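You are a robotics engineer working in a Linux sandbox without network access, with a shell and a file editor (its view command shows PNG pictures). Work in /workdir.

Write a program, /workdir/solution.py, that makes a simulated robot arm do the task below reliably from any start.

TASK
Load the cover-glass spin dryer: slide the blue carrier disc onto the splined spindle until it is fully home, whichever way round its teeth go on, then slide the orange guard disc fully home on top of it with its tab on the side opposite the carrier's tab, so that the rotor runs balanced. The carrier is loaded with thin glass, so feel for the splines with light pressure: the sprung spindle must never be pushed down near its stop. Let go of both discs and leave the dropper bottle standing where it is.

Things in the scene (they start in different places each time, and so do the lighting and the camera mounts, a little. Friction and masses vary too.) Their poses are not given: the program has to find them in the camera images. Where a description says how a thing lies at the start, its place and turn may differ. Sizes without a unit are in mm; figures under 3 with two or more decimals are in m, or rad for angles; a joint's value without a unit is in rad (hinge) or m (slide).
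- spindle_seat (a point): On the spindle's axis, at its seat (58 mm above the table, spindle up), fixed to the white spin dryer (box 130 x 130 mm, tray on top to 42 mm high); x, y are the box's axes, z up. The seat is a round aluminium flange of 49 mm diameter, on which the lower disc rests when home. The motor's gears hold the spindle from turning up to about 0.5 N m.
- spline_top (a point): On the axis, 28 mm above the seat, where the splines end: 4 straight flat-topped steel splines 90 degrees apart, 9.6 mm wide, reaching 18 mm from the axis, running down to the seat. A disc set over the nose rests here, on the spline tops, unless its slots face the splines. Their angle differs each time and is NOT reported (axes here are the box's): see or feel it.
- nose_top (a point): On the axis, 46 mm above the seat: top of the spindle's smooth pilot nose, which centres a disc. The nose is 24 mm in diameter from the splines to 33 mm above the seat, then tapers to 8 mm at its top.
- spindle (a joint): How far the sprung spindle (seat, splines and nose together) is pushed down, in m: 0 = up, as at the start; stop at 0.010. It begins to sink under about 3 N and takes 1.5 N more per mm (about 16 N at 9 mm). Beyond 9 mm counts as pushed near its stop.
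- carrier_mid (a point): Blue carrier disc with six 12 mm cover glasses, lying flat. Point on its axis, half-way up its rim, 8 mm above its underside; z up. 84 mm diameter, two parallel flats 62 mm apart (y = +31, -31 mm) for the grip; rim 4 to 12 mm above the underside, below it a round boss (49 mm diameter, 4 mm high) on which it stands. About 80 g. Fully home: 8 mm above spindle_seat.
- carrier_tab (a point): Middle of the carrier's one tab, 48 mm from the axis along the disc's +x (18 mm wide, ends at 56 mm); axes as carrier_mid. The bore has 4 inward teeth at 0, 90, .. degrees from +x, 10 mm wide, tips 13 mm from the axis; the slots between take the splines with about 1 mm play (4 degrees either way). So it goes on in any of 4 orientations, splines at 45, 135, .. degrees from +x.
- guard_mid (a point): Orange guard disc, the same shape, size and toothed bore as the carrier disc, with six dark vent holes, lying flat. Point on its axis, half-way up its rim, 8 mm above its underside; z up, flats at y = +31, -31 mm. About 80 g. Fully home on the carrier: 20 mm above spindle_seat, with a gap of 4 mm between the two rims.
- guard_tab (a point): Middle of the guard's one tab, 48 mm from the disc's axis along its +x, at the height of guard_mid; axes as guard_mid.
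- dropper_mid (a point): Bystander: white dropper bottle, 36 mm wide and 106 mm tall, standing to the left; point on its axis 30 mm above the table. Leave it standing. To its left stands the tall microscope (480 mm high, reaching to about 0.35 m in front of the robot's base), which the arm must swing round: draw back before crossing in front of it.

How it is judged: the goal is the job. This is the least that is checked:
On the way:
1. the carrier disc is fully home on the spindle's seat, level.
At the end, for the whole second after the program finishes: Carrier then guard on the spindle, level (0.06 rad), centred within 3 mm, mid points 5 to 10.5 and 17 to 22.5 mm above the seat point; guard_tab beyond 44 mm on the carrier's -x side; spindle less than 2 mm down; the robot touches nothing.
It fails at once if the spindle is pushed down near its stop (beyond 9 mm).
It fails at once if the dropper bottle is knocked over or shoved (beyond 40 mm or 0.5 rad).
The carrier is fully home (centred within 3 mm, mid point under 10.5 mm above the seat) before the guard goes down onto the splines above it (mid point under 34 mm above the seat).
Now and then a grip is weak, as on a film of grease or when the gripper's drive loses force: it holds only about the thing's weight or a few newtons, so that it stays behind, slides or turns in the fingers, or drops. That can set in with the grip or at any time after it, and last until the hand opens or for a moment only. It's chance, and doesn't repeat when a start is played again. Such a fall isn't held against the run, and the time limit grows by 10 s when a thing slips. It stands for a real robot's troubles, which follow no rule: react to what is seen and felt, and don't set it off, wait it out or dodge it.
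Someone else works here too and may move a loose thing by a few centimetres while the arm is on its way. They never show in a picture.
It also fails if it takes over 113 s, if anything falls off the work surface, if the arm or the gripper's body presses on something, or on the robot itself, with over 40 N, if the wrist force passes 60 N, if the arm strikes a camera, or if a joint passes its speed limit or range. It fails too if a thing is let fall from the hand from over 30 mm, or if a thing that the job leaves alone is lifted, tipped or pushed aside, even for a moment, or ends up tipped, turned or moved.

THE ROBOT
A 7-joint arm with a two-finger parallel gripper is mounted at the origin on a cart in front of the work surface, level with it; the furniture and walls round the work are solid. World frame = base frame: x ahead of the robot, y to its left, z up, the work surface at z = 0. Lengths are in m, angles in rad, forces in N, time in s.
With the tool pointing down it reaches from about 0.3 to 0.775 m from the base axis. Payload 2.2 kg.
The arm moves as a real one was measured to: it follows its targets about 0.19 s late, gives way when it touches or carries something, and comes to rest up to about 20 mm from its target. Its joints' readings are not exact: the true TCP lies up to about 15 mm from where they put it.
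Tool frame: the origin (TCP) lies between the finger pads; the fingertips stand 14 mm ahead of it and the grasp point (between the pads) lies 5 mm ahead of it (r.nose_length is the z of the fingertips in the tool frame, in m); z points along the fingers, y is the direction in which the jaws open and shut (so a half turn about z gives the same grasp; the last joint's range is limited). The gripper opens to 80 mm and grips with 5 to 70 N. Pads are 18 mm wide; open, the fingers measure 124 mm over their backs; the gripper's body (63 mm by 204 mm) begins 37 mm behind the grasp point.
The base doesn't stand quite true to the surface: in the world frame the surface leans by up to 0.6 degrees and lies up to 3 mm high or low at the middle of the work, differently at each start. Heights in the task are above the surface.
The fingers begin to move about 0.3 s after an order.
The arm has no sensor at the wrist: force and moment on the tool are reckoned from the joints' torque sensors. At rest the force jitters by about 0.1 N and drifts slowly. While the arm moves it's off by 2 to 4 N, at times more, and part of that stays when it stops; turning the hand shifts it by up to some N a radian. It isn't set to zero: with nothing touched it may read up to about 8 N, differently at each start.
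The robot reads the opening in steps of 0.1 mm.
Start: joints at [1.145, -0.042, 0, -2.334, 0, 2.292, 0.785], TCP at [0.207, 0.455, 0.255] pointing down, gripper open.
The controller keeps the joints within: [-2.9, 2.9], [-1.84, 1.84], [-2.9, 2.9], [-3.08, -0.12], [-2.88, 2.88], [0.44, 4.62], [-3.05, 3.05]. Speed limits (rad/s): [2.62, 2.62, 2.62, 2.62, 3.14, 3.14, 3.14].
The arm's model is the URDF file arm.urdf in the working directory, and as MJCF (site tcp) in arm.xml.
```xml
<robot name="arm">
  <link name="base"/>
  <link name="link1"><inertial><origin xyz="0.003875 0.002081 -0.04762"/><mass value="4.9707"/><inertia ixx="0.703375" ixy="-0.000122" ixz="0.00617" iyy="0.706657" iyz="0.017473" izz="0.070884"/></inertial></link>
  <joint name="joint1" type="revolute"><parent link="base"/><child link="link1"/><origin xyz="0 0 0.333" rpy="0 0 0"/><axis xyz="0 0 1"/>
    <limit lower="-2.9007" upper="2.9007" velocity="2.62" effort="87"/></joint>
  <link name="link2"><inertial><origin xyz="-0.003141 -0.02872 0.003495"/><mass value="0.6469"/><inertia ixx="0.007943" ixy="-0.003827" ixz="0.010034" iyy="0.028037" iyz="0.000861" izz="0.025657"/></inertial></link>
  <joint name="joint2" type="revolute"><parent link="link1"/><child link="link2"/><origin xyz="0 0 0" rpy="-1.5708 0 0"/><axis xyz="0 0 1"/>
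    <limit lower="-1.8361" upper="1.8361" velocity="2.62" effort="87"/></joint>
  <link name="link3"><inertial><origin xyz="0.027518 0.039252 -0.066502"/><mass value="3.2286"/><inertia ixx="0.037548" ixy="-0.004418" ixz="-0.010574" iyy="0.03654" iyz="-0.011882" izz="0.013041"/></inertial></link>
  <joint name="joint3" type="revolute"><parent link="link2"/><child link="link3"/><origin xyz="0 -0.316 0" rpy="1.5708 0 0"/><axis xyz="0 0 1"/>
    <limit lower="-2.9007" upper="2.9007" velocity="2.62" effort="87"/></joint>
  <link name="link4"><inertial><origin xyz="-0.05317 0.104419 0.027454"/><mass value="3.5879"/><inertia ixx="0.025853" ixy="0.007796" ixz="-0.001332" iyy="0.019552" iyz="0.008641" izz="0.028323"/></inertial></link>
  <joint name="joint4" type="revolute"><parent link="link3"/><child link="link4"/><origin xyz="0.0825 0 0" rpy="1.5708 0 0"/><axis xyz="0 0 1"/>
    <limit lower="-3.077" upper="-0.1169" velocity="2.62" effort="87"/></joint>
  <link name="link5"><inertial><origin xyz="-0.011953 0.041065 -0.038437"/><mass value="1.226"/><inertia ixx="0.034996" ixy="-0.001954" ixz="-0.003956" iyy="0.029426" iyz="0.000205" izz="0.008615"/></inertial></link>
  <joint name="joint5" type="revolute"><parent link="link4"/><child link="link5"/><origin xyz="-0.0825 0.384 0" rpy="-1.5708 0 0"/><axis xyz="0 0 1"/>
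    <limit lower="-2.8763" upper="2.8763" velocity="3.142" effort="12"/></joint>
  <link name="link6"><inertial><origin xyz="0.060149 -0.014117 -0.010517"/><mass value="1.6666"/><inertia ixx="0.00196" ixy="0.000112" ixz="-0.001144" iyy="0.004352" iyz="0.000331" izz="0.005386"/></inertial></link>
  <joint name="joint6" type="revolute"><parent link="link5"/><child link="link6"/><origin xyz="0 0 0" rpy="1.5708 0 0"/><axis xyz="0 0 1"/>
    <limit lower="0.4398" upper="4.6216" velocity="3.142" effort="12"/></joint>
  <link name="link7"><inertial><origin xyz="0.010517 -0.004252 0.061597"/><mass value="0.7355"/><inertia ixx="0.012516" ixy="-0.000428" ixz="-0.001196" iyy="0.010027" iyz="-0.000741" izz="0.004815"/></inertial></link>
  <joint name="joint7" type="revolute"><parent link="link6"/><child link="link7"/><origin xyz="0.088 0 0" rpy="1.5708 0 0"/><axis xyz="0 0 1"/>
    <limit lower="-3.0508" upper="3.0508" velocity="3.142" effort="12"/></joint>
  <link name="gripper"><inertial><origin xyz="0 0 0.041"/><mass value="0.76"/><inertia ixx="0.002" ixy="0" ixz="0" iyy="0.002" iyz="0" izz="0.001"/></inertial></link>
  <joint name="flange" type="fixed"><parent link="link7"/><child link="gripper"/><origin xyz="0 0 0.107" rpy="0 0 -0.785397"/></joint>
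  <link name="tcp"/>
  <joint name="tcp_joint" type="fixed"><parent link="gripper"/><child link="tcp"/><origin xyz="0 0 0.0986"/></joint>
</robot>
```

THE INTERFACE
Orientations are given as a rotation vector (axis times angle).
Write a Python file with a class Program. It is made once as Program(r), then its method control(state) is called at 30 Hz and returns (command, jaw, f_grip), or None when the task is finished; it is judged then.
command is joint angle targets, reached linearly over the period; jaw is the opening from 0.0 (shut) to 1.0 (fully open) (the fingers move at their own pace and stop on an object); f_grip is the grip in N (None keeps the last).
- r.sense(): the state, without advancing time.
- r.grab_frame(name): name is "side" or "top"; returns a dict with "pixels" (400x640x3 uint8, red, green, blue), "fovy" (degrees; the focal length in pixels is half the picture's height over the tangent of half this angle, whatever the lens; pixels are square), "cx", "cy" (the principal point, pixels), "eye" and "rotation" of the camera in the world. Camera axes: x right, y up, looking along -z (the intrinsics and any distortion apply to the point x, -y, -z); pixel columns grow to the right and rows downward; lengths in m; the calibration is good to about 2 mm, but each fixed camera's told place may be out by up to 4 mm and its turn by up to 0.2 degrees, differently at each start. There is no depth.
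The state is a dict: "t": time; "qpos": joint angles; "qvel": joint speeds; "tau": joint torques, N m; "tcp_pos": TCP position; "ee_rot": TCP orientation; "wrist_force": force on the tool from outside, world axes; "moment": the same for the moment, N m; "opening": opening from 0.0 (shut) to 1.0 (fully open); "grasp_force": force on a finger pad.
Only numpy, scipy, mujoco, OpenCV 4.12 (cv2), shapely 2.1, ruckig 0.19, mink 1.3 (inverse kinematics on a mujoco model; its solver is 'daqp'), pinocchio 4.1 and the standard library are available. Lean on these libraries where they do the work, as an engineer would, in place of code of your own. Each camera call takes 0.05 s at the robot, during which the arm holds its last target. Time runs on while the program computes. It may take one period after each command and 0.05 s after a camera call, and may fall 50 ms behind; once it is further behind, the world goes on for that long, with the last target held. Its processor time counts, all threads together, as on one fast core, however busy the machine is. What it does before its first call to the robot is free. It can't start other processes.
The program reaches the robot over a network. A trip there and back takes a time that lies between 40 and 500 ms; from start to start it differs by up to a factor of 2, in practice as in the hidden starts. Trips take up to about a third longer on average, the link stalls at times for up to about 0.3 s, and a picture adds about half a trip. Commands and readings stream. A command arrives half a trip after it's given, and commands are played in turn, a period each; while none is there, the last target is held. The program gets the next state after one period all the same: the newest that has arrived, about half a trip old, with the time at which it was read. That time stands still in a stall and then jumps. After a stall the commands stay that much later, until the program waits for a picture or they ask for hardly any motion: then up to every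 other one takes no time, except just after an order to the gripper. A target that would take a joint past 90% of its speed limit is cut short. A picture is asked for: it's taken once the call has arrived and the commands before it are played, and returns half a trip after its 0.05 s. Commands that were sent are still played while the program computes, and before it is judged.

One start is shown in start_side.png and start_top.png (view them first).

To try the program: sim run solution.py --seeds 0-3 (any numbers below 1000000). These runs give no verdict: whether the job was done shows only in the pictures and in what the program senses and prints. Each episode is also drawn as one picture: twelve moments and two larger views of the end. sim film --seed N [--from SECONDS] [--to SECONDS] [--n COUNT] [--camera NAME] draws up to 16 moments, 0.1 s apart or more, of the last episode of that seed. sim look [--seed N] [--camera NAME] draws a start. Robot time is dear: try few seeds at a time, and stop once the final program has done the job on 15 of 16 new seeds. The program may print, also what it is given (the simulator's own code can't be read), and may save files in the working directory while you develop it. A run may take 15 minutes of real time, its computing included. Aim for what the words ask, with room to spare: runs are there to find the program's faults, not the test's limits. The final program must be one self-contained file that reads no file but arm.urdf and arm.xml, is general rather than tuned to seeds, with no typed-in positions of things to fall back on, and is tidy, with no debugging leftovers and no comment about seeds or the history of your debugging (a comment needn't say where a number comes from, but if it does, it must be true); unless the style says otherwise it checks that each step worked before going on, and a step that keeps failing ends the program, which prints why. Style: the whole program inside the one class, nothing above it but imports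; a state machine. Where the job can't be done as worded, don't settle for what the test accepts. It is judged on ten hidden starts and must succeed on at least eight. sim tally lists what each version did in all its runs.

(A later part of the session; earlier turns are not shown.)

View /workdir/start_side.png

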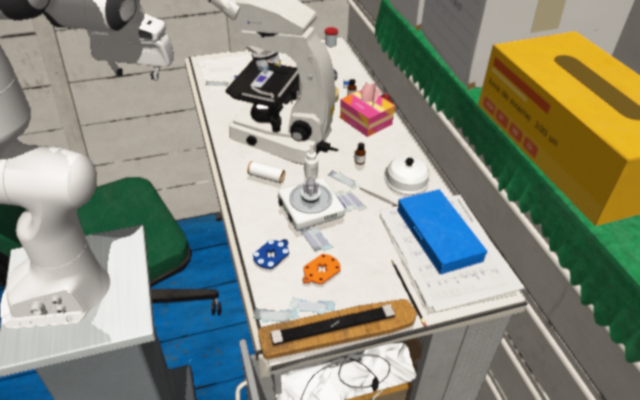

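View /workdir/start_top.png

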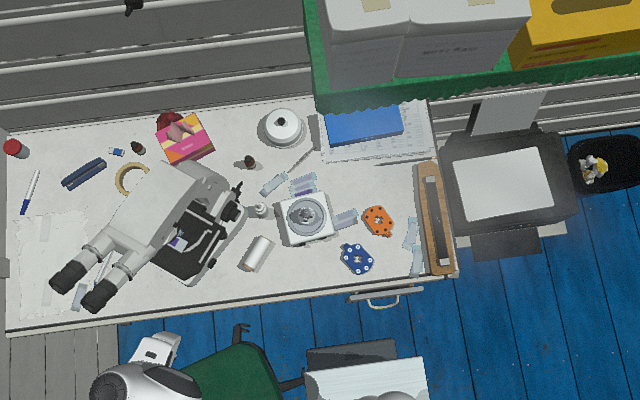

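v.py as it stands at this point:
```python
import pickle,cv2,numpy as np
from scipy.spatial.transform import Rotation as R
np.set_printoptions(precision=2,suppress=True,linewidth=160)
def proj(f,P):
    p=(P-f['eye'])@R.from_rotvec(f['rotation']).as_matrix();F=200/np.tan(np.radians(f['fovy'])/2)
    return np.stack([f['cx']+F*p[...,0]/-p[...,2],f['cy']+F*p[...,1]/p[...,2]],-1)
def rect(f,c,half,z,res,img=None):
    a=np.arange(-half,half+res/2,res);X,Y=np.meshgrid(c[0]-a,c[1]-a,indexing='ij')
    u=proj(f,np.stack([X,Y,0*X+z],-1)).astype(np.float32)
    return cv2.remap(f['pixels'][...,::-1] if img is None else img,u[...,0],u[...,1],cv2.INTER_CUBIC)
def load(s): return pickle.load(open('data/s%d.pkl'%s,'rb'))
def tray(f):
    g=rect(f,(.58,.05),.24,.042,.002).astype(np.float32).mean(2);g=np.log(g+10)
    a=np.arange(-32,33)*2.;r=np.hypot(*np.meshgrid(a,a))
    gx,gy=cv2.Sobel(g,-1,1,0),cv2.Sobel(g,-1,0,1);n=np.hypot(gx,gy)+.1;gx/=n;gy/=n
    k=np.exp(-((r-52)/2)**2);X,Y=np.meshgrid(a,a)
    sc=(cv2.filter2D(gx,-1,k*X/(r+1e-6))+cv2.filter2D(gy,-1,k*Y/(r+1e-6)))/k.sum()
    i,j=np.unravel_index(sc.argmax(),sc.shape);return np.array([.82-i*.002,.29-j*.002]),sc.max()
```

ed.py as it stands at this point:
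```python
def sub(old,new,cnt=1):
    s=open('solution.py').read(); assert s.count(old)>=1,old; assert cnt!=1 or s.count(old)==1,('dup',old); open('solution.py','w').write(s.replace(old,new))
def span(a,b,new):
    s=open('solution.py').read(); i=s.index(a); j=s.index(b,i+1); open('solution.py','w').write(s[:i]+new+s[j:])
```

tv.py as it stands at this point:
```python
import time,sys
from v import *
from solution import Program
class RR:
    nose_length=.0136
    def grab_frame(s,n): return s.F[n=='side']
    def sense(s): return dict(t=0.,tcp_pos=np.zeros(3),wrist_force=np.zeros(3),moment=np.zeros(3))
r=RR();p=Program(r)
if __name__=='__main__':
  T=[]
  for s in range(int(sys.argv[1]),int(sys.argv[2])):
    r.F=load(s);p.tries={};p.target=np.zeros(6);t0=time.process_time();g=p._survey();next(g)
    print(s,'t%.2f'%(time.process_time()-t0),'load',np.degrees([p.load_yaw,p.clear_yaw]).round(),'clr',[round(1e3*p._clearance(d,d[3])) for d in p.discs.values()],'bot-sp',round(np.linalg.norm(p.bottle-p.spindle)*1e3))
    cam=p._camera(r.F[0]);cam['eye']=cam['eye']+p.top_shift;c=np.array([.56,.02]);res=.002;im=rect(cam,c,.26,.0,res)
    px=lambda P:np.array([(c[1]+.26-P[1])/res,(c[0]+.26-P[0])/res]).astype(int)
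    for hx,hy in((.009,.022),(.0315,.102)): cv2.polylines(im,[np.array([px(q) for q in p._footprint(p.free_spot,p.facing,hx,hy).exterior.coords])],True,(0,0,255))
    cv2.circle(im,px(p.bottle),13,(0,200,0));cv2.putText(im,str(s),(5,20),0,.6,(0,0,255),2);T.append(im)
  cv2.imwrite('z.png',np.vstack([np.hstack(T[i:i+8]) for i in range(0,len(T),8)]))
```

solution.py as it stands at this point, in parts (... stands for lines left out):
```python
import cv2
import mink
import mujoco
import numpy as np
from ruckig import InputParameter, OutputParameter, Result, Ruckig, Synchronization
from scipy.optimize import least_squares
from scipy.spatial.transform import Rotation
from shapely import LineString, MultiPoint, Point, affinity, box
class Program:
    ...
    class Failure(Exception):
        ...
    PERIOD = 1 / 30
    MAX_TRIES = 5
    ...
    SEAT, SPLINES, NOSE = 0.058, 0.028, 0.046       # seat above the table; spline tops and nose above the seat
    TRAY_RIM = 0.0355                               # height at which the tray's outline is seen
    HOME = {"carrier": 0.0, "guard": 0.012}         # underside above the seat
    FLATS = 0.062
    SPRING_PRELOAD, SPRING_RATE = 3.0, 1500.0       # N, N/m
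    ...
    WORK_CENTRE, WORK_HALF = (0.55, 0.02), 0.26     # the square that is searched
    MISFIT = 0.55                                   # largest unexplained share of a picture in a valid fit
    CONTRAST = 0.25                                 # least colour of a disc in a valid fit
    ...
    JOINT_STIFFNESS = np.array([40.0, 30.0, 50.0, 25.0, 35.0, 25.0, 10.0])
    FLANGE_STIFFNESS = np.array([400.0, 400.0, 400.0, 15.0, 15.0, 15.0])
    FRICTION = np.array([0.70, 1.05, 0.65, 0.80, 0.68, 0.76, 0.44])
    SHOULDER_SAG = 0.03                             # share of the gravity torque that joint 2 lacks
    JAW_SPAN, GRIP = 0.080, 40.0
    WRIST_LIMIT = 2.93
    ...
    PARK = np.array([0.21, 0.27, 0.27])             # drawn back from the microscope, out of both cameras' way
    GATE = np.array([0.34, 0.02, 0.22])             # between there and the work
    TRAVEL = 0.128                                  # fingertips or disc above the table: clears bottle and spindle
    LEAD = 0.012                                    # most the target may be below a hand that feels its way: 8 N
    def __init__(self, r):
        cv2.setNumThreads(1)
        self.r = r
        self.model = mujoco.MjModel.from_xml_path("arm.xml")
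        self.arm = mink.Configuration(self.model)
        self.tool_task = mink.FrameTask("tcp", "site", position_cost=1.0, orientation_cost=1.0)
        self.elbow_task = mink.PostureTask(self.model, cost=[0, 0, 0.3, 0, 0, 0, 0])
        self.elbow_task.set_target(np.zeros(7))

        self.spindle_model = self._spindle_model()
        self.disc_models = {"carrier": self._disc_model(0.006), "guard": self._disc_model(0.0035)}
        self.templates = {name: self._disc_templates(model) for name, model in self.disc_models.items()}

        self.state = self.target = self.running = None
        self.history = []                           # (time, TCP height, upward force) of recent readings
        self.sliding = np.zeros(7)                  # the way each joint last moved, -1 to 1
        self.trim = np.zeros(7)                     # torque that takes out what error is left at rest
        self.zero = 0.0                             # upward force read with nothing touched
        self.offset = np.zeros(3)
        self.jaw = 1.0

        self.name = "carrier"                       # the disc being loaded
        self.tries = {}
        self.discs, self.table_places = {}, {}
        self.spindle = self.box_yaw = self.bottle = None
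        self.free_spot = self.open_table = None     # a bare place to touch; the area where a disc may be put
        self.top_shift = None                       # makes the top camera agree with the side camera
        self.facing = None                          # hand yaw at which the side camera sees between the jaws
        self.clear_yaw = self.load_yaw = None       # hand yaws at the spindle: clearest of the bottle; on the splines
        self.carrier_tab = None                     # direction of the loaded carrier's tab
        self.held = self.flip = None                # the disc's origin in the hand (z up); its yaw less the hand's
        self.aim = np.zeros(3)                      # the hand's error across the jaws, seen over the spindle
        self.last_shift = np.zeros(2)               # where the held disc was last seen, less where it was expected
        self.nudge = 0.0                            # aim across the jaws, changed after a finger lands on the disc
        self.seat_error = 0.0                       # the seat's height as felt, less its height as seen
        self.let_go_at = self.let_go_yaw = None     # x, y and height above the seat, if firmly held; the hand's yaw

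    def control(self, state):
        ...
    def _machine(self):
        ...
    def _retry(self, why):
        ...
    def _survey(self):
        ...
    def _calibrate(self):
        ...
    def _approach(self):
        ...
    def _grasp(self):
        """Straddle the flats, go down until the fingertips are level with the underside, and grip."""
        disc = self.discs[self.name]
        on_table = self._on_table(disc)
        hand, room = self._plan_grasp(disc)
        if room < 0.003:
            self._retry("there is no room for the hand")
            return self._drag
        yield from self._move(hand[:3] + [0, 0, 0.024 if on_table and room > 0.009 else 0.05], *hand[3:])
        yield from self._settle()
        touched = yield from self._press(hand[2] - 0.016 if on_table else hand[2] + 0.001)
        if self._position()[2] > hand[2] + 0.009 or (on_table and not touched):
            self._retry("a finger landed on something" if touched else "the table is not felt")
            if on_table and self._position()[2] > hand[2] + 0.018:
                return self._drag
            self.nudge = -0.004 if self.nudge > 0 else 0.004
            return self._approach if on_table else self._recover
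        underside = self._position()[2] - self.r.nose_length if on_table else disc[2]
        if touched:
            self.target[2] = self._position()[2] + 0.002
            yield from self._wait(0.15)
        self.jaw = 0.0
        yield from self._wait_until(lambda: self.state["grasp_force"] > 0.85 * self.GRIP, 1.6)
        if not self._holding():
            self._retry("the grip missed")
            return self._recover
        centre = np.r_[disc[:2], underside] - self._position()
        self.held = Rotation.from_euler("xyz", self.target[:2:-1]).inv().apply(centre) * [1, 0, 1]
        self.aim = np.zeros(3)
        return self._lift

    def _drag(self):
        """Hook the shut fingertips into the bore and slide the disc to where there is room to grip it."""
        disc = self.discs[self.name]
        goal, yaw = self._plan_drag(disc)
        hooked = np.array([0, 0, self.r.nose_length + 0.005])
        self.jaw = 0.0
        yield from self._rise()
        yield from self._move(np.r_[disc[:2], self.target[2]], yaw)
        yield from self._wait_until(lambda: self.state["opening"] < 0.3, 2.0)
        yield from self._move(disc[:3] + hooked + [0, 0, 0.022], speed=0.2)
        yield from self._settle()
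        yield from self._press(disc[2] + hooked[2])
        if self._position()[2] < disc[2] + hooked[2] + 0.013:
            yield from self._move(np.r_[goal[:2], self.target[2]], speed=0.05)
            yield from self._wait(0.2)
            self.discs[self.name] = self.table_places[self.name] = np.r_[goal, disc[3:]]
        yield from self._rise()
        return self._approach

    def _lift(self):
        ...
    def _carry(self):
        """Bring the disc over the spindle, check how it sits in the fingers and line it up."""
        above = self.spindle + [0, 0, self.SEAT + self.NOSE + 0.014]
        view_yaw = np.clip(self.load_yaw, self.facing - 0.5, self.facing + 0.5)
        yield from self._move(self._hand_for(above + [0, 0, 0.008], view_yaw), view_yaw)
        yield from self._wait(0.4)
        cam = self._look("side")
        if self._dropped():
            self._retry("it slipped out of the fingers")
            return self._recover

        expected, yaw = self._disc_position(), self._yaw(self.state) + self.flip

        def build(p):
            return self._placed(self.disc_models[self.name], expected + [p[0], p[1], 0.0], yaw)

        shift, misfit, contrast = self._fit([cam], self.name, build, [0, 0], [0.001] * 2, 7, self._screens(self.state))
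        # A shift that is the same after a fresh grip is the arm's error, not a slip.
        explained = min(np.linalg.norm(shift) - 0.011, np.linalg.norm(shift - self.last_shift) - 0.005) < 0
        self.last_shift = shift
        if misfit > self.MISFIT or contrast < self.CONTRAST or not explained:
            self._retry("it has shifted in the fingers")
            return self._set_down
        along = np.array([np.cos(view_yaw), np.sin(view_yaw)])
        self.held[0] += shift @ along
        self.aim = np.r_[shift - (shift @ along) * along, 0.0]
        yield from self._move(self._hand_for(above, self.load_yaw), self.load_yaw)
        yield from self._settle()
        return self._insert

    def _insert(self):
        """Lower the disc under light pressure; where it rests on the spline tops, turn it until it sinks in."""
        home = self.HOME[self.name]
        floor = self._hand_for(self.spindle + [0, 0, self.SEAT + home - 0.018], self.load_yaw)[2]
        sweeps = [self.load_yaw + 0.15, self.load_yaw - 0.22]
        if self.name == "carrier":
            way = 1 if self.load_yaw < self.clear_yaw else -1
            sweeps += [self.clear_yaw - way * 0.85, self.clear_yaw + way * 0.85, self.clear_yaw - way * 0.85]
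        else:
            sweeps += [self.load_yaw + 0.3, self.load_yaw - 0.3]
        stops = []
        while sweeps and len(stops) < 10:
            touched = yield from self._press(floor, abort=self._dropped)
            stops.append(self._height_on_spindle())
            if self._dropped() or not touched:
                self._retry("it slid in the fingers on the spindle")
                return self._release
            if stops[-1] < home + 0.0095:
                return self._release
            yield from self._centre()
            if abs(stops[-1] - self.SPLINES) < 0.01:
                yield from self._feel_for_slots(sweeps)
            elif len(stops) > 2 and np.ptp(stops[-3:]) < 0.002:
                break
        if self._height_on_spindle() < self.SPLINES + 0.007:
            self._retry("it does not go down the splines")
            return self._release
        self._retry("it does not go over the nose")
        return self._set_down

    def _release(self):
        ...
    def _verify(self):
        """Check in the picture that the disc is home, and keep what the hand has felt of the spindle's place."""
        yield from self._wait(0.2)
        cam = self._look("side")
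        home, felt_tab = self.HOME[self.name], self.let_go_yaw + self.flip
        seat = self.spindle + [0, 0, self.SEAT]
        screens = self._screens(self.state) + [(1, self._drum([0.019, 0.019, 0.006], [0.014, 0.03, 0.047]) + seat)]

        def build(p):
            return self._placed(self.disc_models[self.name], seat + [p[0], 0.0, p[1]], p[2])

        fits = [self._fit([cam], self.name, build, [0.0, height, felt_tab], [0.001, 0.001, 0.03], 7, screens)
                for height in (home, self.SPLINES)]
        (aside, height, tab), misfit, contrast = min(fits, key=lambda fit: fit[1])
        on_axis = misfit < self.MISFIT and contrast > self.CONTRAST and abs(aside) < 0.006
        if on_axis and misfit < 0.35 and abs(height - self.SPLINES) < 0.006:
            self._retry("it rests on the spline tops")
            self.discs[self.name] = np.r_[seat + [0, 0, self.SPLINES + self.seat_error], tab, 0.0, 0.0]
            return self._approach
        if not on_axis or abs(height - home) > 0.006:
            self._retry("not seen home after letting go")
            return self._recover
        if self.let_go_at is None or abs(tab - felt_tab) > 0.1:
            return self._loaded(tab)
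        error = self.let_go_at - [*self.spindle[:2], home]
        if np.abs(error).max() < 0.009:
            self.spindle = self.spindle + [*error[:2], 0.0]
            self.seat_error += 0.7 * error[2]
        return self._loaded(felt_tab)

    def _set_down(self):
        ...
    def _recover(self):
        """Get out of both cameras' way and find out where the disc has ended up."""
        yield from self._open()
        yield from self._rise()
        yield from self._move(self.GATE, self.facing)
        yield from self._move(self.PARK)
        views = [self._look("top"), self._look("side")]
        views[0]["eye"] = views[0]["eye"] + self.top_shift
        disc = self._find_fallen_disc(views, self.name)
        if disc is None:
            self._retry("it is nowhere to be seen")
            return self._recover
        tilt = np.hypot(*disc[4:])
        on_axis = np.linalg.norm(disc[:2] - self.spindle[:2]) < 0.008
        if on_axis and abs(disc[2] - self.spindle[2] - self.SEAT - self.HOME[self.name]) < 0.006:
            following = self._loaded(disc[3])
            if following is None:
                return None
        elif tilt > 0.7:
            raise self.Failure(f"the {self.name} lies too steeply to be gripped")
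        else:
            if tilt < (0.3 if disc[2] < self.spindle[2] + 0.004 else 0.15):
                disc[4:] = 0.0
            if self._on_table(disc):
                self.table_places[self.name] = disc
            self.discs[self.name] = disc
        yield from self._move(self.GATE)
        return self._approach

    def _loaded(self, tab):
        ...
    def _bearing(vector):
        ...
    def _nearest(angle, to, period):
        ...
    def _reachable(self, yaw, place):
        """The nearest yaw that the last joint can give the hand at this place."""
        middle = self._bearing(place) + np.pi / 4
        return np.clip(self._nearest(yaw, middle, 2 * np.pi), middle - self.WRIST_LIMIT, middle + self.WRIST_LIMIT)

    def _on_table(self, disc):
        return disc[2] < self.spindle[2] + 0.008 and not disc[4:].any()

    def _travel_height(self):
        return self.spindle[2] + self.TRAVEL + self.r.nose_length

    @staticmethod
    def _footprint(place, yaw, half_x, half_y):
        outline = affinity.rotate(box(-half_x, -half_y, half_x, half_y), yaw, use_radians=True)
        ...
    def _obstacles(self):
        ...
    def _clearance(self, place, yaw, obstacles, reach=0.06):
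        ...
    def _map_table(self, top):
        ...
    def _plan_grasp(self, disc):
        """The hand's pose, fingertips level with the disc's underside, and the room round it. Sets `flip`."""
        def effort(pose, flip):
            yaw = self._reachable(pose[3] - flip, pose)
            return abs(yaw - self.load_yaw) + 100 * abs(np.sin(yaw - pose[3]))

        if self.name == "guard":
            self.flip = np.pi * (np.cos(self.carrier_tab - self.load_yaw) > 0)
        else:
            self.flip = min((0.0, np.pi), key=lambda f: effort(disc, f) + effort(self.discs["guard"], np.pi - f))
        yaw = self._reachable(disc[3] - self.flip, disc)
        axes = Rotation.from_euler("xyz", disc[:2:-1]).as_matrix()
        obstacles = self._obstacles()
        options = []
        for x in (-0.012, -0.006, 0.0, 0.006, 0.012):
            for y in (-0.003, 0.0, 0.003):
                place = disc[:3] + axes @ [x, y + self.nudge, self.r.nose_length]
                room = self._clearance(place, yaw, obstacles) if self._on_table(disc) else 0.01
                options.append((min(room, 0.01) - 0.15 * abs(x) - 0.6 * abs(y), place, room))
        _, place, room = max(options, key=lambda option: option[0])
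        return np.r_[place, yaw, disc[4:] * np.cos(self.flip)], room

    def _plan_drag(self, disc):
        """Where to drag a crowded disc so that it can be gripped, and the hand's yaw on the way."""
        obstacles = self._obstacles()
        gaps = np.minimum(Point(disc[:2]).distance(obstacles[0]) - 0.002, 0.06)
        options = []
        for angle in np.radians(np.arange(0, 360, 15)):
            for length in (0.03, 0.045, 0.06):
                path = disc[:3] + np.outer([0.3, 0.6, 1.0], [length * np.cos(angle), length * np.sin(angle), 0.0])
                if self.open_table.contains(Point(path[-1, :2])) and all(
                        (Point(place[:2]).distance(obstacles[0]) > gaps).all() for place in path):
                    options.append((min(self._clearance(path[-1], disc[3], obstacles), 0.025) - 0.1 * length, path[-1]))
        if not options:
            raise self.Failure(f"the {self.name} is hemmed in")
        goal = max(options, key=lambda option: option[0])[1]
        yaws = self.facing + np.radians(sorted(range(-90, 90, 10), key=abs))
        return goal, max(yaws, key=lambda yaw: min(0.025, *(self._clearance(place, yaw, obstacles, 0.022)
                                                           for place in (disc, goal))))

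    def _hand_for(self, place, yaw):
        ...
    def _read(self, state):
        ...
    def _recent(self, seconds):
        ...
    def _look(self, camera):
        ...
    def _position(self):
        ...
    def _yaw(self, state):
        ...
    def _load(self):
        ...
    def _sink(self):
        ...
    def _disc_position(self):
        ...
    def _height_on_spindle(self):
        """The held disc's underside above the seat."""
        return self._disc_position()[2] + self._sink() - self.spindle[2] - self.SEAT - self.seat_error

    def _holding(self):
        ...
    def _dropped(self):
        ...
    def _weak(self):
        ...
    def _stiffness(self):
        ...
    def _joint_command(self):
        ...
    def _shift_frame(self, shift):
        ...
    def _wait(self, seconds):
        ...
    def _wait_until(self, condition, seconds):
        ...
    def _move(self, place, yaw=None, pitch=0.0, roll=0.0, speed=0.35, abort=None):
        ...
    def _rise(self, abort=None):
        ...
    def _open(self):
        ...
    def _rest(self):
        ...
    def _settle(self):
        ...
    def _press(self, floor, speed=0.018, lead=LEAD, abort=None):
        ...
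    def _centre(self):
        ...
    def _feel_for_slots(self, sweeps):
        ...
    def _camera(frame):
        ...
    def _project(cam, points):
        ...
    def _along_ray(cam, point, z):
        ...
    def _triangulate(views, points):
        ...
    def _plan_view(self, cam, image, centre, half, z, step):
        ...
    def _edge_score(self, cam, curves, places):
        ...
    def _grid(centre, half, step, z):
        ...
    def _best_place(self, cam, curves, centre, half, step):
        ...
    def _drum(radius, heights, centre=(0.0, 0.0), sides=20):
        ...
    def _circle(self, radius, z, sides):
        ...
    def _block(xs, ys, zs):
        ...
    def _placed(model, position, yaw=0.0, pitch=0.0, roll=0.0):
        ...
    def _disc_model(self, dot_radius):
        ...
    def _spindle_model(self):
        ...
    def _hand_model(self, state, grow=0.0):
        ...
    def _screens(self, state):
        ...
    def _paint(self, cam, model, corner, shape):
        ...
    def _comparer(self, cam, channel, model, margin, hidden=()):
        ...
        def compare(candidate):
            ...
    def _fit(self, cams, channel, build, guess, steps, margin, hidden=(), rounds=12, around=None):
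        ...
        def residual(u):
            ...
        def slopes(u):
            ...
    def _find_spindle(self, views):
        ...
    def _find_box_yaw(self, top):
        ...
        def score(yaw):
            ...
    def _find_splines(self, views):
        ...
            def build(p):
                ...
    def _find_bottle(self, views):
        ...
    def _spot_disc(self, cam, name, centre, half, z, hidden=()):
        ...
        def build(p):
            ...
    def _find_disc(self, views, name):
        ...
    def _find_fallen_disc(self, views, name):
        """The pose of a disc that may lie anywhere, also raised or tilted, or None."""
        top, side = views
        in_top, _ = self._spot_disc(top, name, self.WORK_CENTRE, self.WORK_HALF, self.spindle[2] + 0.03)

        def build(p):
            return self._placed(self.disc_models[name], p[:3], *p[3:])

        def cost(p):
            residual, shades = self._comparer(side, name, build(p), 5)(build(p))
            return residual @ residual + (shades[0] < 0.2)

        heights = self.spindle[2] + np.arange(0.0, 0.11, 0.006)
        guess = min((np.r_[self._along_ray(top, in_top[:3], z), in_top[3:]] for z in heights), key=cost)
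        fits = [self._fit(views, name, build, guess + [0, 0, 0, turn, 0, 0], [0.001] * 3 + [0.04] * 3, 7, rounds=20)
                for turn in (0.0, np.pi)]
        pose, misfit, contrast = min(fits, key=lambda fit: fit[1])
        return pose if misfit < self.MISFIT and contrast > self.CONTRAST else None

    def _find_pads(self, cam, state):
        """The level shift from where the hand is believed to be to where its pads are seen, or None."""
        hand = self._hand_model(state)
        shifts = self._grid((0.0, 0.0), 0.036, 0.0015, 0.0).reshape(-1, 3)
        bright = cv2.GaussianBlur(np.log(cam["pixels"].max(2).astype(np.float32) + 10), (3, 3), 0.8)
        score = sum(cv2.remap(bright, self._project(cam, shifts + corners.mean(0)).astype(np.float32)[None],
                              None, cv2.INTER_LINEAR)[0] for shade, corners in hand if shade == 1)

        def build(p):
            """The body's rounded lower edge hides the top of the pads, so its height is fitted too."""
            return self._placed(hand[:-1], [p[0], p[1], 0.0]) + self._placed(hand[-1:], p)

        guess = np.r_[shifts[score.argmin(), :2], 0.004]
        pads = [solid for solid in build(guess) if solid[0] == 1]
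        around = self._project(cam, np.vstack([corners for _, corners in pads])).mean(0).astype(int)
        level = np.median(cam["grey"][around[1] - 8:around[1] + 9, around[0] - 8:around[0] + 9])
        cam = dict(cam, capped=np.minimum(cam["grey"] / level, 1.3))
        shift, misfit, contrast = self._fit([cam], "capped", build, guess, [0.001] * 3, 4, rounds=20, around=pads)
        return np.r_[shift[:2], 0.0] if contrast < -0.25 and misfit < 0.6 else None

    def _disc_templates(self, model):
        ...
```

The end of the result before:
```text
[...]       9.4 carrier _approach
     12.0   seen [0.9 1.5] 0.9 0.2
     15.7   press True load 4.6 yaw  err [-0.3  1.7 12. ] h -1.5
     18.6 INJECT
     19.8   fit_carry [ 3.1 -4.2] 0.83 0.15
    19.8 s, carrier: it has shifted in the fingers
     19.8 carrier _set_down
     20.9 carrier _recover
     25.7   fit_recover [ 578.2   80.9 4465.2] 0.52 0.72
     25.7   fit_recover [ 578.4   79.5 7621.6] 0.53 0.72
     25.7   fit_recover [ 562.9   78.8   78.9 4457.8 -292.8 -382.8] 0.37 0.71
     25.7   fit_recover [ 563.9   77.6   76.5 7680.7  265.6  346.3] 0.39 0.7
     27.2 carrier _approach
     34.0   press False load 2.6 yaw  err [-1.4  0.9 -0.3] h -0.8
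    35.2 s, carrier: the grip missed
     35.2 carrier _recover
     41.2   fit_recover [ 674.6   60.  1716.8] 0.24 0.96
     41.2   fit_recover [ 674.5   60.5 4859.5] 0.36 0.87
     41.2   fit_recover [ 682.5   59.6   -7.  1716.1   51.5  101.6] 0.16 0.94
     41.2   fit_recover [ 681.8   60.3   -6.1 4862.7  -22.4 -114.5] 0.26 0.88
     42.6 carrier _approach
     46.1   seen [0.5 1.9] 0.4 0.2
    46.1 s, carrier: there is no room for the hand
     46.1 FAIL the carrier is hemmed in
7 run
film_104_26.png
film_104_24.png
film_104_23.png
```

```bash
cd /workdir; python - <<'E'
from v import *
I=[]
for s,k in ((24,0),(26,0),(26,1),(23,0)):
    FR=pickle.load(open('data/run%d.pkl'%s,'rb'))[1];R_=[f for f in FR if f[0]=='_recover'];a,b=R_[2*k],R_[2*k+1];col=[]
    for f in (a,b):
        cam=f[2];c=proj(cam,b[5][0][1].mean(0)).astype(int)
        im=cv2.resize(cam['pixels'][c[1]-45:c[1]+45,c[0]-45:c[0]+45,::-1],None,fx=5,fy=5,interpolation=2)
        if f is b:
          for sh,P in b[5]: cv2.polylines(im,[cv2.convexHull((((proj(cam,P)-c+45.5)*5-.5)*16).astype(np.int32))],True,(0,220,0),1,cv2.LINE_AA,4)
        col.append(im)
    I.append(np.vstack(col))
cv2.imwrite('z.png',np.hstack(I))
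E
```

View /workdir/z.png

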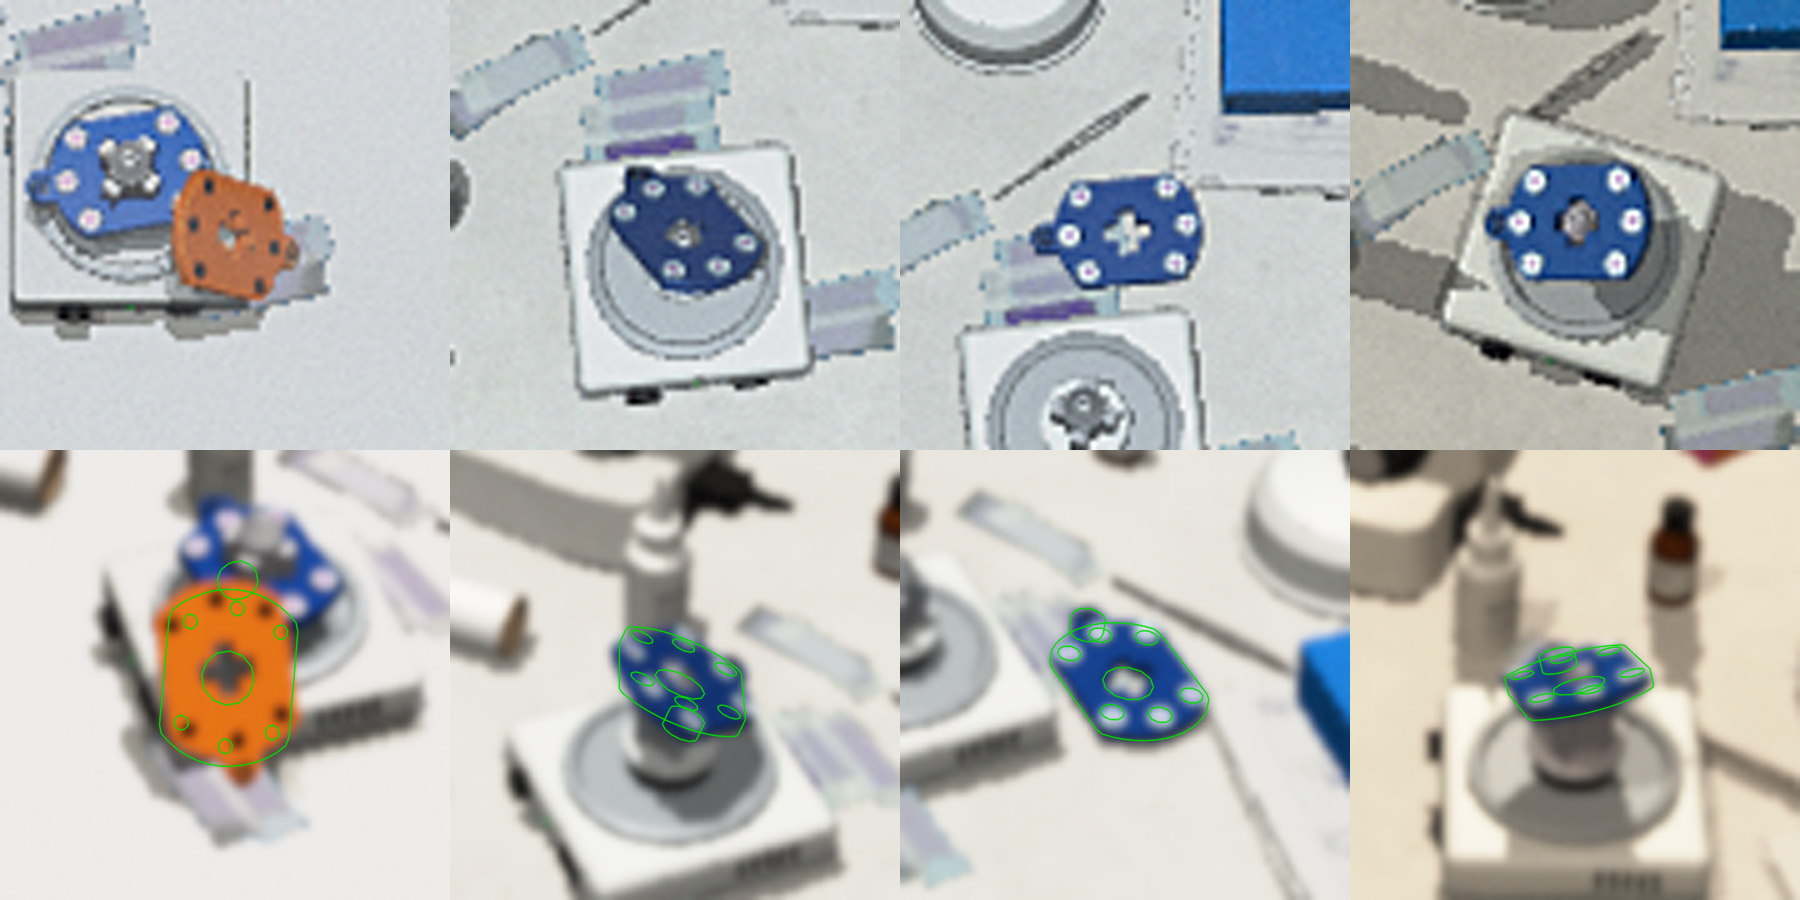

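```bash
cd /workdir; python - <<'E'
from ed import *
span("        fits = [self._fit(views, name, build, guess + [0, 0, 0, turn","    def _find_pads",'''        region = [(1, self._drum(0.052, [-0.005, 0.017]) + guess[:3])]
        steps = [0.001] * 3 + [0.04] * 3
        starts = [guess + [0, 0, 0, turn, *tilt] for turn in (0.0, np.pi)
                  for tilt in ((0, 0), (0.5, 0), (-0.5, 0), (0, 0.5), (0, -0.5))]
        rough = min((self._fit(views, name, build, start, steps, 4, rounds=8, around=region) for start in starts),
                    key=lambda fit: fit[1])
        pose, misfit, contrast = self._fit(views, name, build, rough[0], steps, 6, rounds=20)
        if misfit > self.MISFIT or contrast < self.CONTRAST:
            return None
        face, dots = self._comparer(top, name, build(pose), 4)(build(pose))[1][:2]
        self.dbg = face, dots
        if dots > 0.75 * face and np.hypot(*pose[4:]) < 0.3:
            raise self.Failure(f"the {name} has fallen upside down")
        return pose

''')
sub('''        elif tilt > 0.7:
            raise self.Failure(f"the {self.name} lies too steeply to be gripped")
        else:''','''        else:''')
sub('''        if room < 0.003:
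            self._retry("there is no room for the hand")
            return self._drag
''','''        leaning = np.hypot(*disc[4:]) > 0.4 and np.linalg.norm(disc[:2] - self.spindle[:2]) > 0.03
        if room < 0.003 or leaning:
            self._retry("it cannot be gripped where it lies")
            return self._drag
''')
sub("yaw, disc[4:] * np.cos(self.flip)], room","yaw, disc[4:].clip(-0.6, 0.6) * np.cos(self.flip)], room")
span("        gaps = np.minimum","        goal = max(options",'''        start = np.r_[disc[:2], min(disc[2], self.spindle[2] + 0.003)]
        gaps = np.minimum(Point(disc[:2]).distance(obstacles[0]) - 0.002, 0.06)
        options = []
        for angle in np.radians(np.arange(0, 360, 15)):
            for length in (0.03, 0.045, 0.06, 0.08, 0.1):
                path = start + np.outer([0.3, 0.6, 1.0], [length * np.cos(angle), length * np.sin(angle), 0.0])
                if all((Point(place[:2]).distance(obstacles[0]) > gaps).all() for place in path):
                    room = min(self._clearance(path[-1], disc[3], obstacles), 0.025)
                    options.append((room - 0.1 * length - 0.3 * self.open_table.distance(Point(path[-1, :2])), path[-1]))
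        if not options:
            raise self.Failure(f"the {self.name} is hemmed in")
''')
sub("np.r_[goal, disc[3:]]","np.r_[goal, disc[3], 0.0, 0.0]")
sub("""            yield from self._wait(0.2)
            self.discs[self.name] = self.table_places""","""            yield from self._wait(0.2)
            self.discs[self.name] = self.table_places""")
sub("        self.seat_error = 0.0                       # the seat's height as felt, less its height as seen\n","        self.seat_error = np.zeros(3)               # where the seat was felt, less where it was seen\n")
sub("above = self.spindle + [0, 0, self.SEAT + self.NOSE + 0.014]","above = self._seat() + [0, 0, self.NOSE + 0.012]")
sub("self._hand_for(self.spindle + [0, 0, self.SEAT + home - 0.018]","self._hand_for(self._seat() + [0, 0, home - 0.018]")
sub("- self.spindle[2] - self.SEAT - self.seat_error","- self._seat()[2]")
sub("seat + [0, 0, self.SPLINES + self.seat_error]","self._seat() + [0, 0, self.SPLINES]")
sub('''        error = self.let_go_at - [*self.spindle[:2], home]
        if np.abs(error).max() < 0.009:
            self.spindle = self.spindle + [*error[:2], 0.0]
            self.seat_error += 0.7 * error[2]
''','''        error = self.let_go_at - [*self._seat()[:2], home]
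        if np.abs(error).max() < 0.009:
            self.seat_error += 0.7 * error
''')
sub("    def _travel_height(self):","    def _seat(self):\n        return self.spindle + [0, 0, self.SEAT] + self.seat_error\n\n    def _travel_height(self):")
sub("self.NOSE + 0.012]","self.NOSE + 0.014]")
E
cat > t5.py <<'E'
from tv import *
I=[]
for s,k,n in ((24,0,'guard'),(26,0,'carrier'),(26,1,'carrier'),(23,0,'carrier'),(21,0,'carrier'),(19,0,'guard'),(22,0,'guard'),(17,0,'carrier')):
    r.F=load(s);p.tries={};p.name='carrier';p.target=np.zeros(6);next(p._survey())
    FR=pickle.load(open('data/run%d.pkl'%s,'rb'))[1];R_=[f for f in FR if f[0]=='_recover'];V=[p._camera(f[2]) for f in R_[2*k:2*k+2]];V[0]['eye']=V[0]['eye']+p.top_shift;col=[];t0=time.process_time()
    try: d=p._find_fallen_disc(V,n);print(s,d,p.dbg,round(time.process_time()-t0,2));M=p._placed(p.disc_models[n],d[:3],*d[3:])
    except p.Failure as e: print(s,e,p.dbg);M=R_[2*k+1][5][:1]
    for cam in V:
        c=proj(cam,M[0][1].mean(0)).astype(int)
        im=cv2.resize(cam['pixels'][c[1]-32:c[1]+32,c[0]-32:c[0]+32,::-1],None,fx=4,fy=4,interpolation=2)
        for sh,P in M: cv2.polylines(im,[cv2.convexHull((((proj(cam,P)-c+32.5)*4-.5)*16).astype(np.int32))],True,(0,220,0),1,cv2.LINE_AA,4)
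        col.append(im)
    I.append(np.vstack(col))
cv2.imwrite('z.png',np.hstack(I))
E
python t5.py
```

View /workdir/z.png

```text
24 [ 0.55  0.02  0.04  1.09 -1.01 -0.21] (np.float64(0.8508146484320578), np.float64(0.8248737255794043)) 1.49
26 [ 0.56  0.08  0.08  4.33 -0.37 -0.41] (np.float64(0.7605207260786546), np.float64(0.36098118776644755)) 1.4
26 [ 0.68  0.06 -0.01  1.71  0.04  0.13] (np.float64(1.0258637743196912), np.float64(-0.2624570088263245)) 1.27
23 [ 0.63  0.08  0.09  1.47  0.48 -0.17] (np.float64(1.093812126598731), np.float64(-0.1765677152643263)) 1.29
21 the carrier has fallen upside down (np.float64(1.0452168623927736), np.float64(1.0633906369110322))
19 [ 0.51  0.15 -0.01  4.6  -0.05 -0.02] (np.float64(1.08684615889031), np.float64(-0.0907581593042896)) 1.25
22 [ 0.58  0.08  0.07  4.69 -0.02 -0.04] (np.float64(1.0130766011463217), np.float64(0.5061313451902172)) 1.22
17 [ 0.48 -0.12 -0.01  1.45  0.05  0.  ] (np.float64(1.0421853749139494), np.float64(-0.14446117500753733)) 1.3
```

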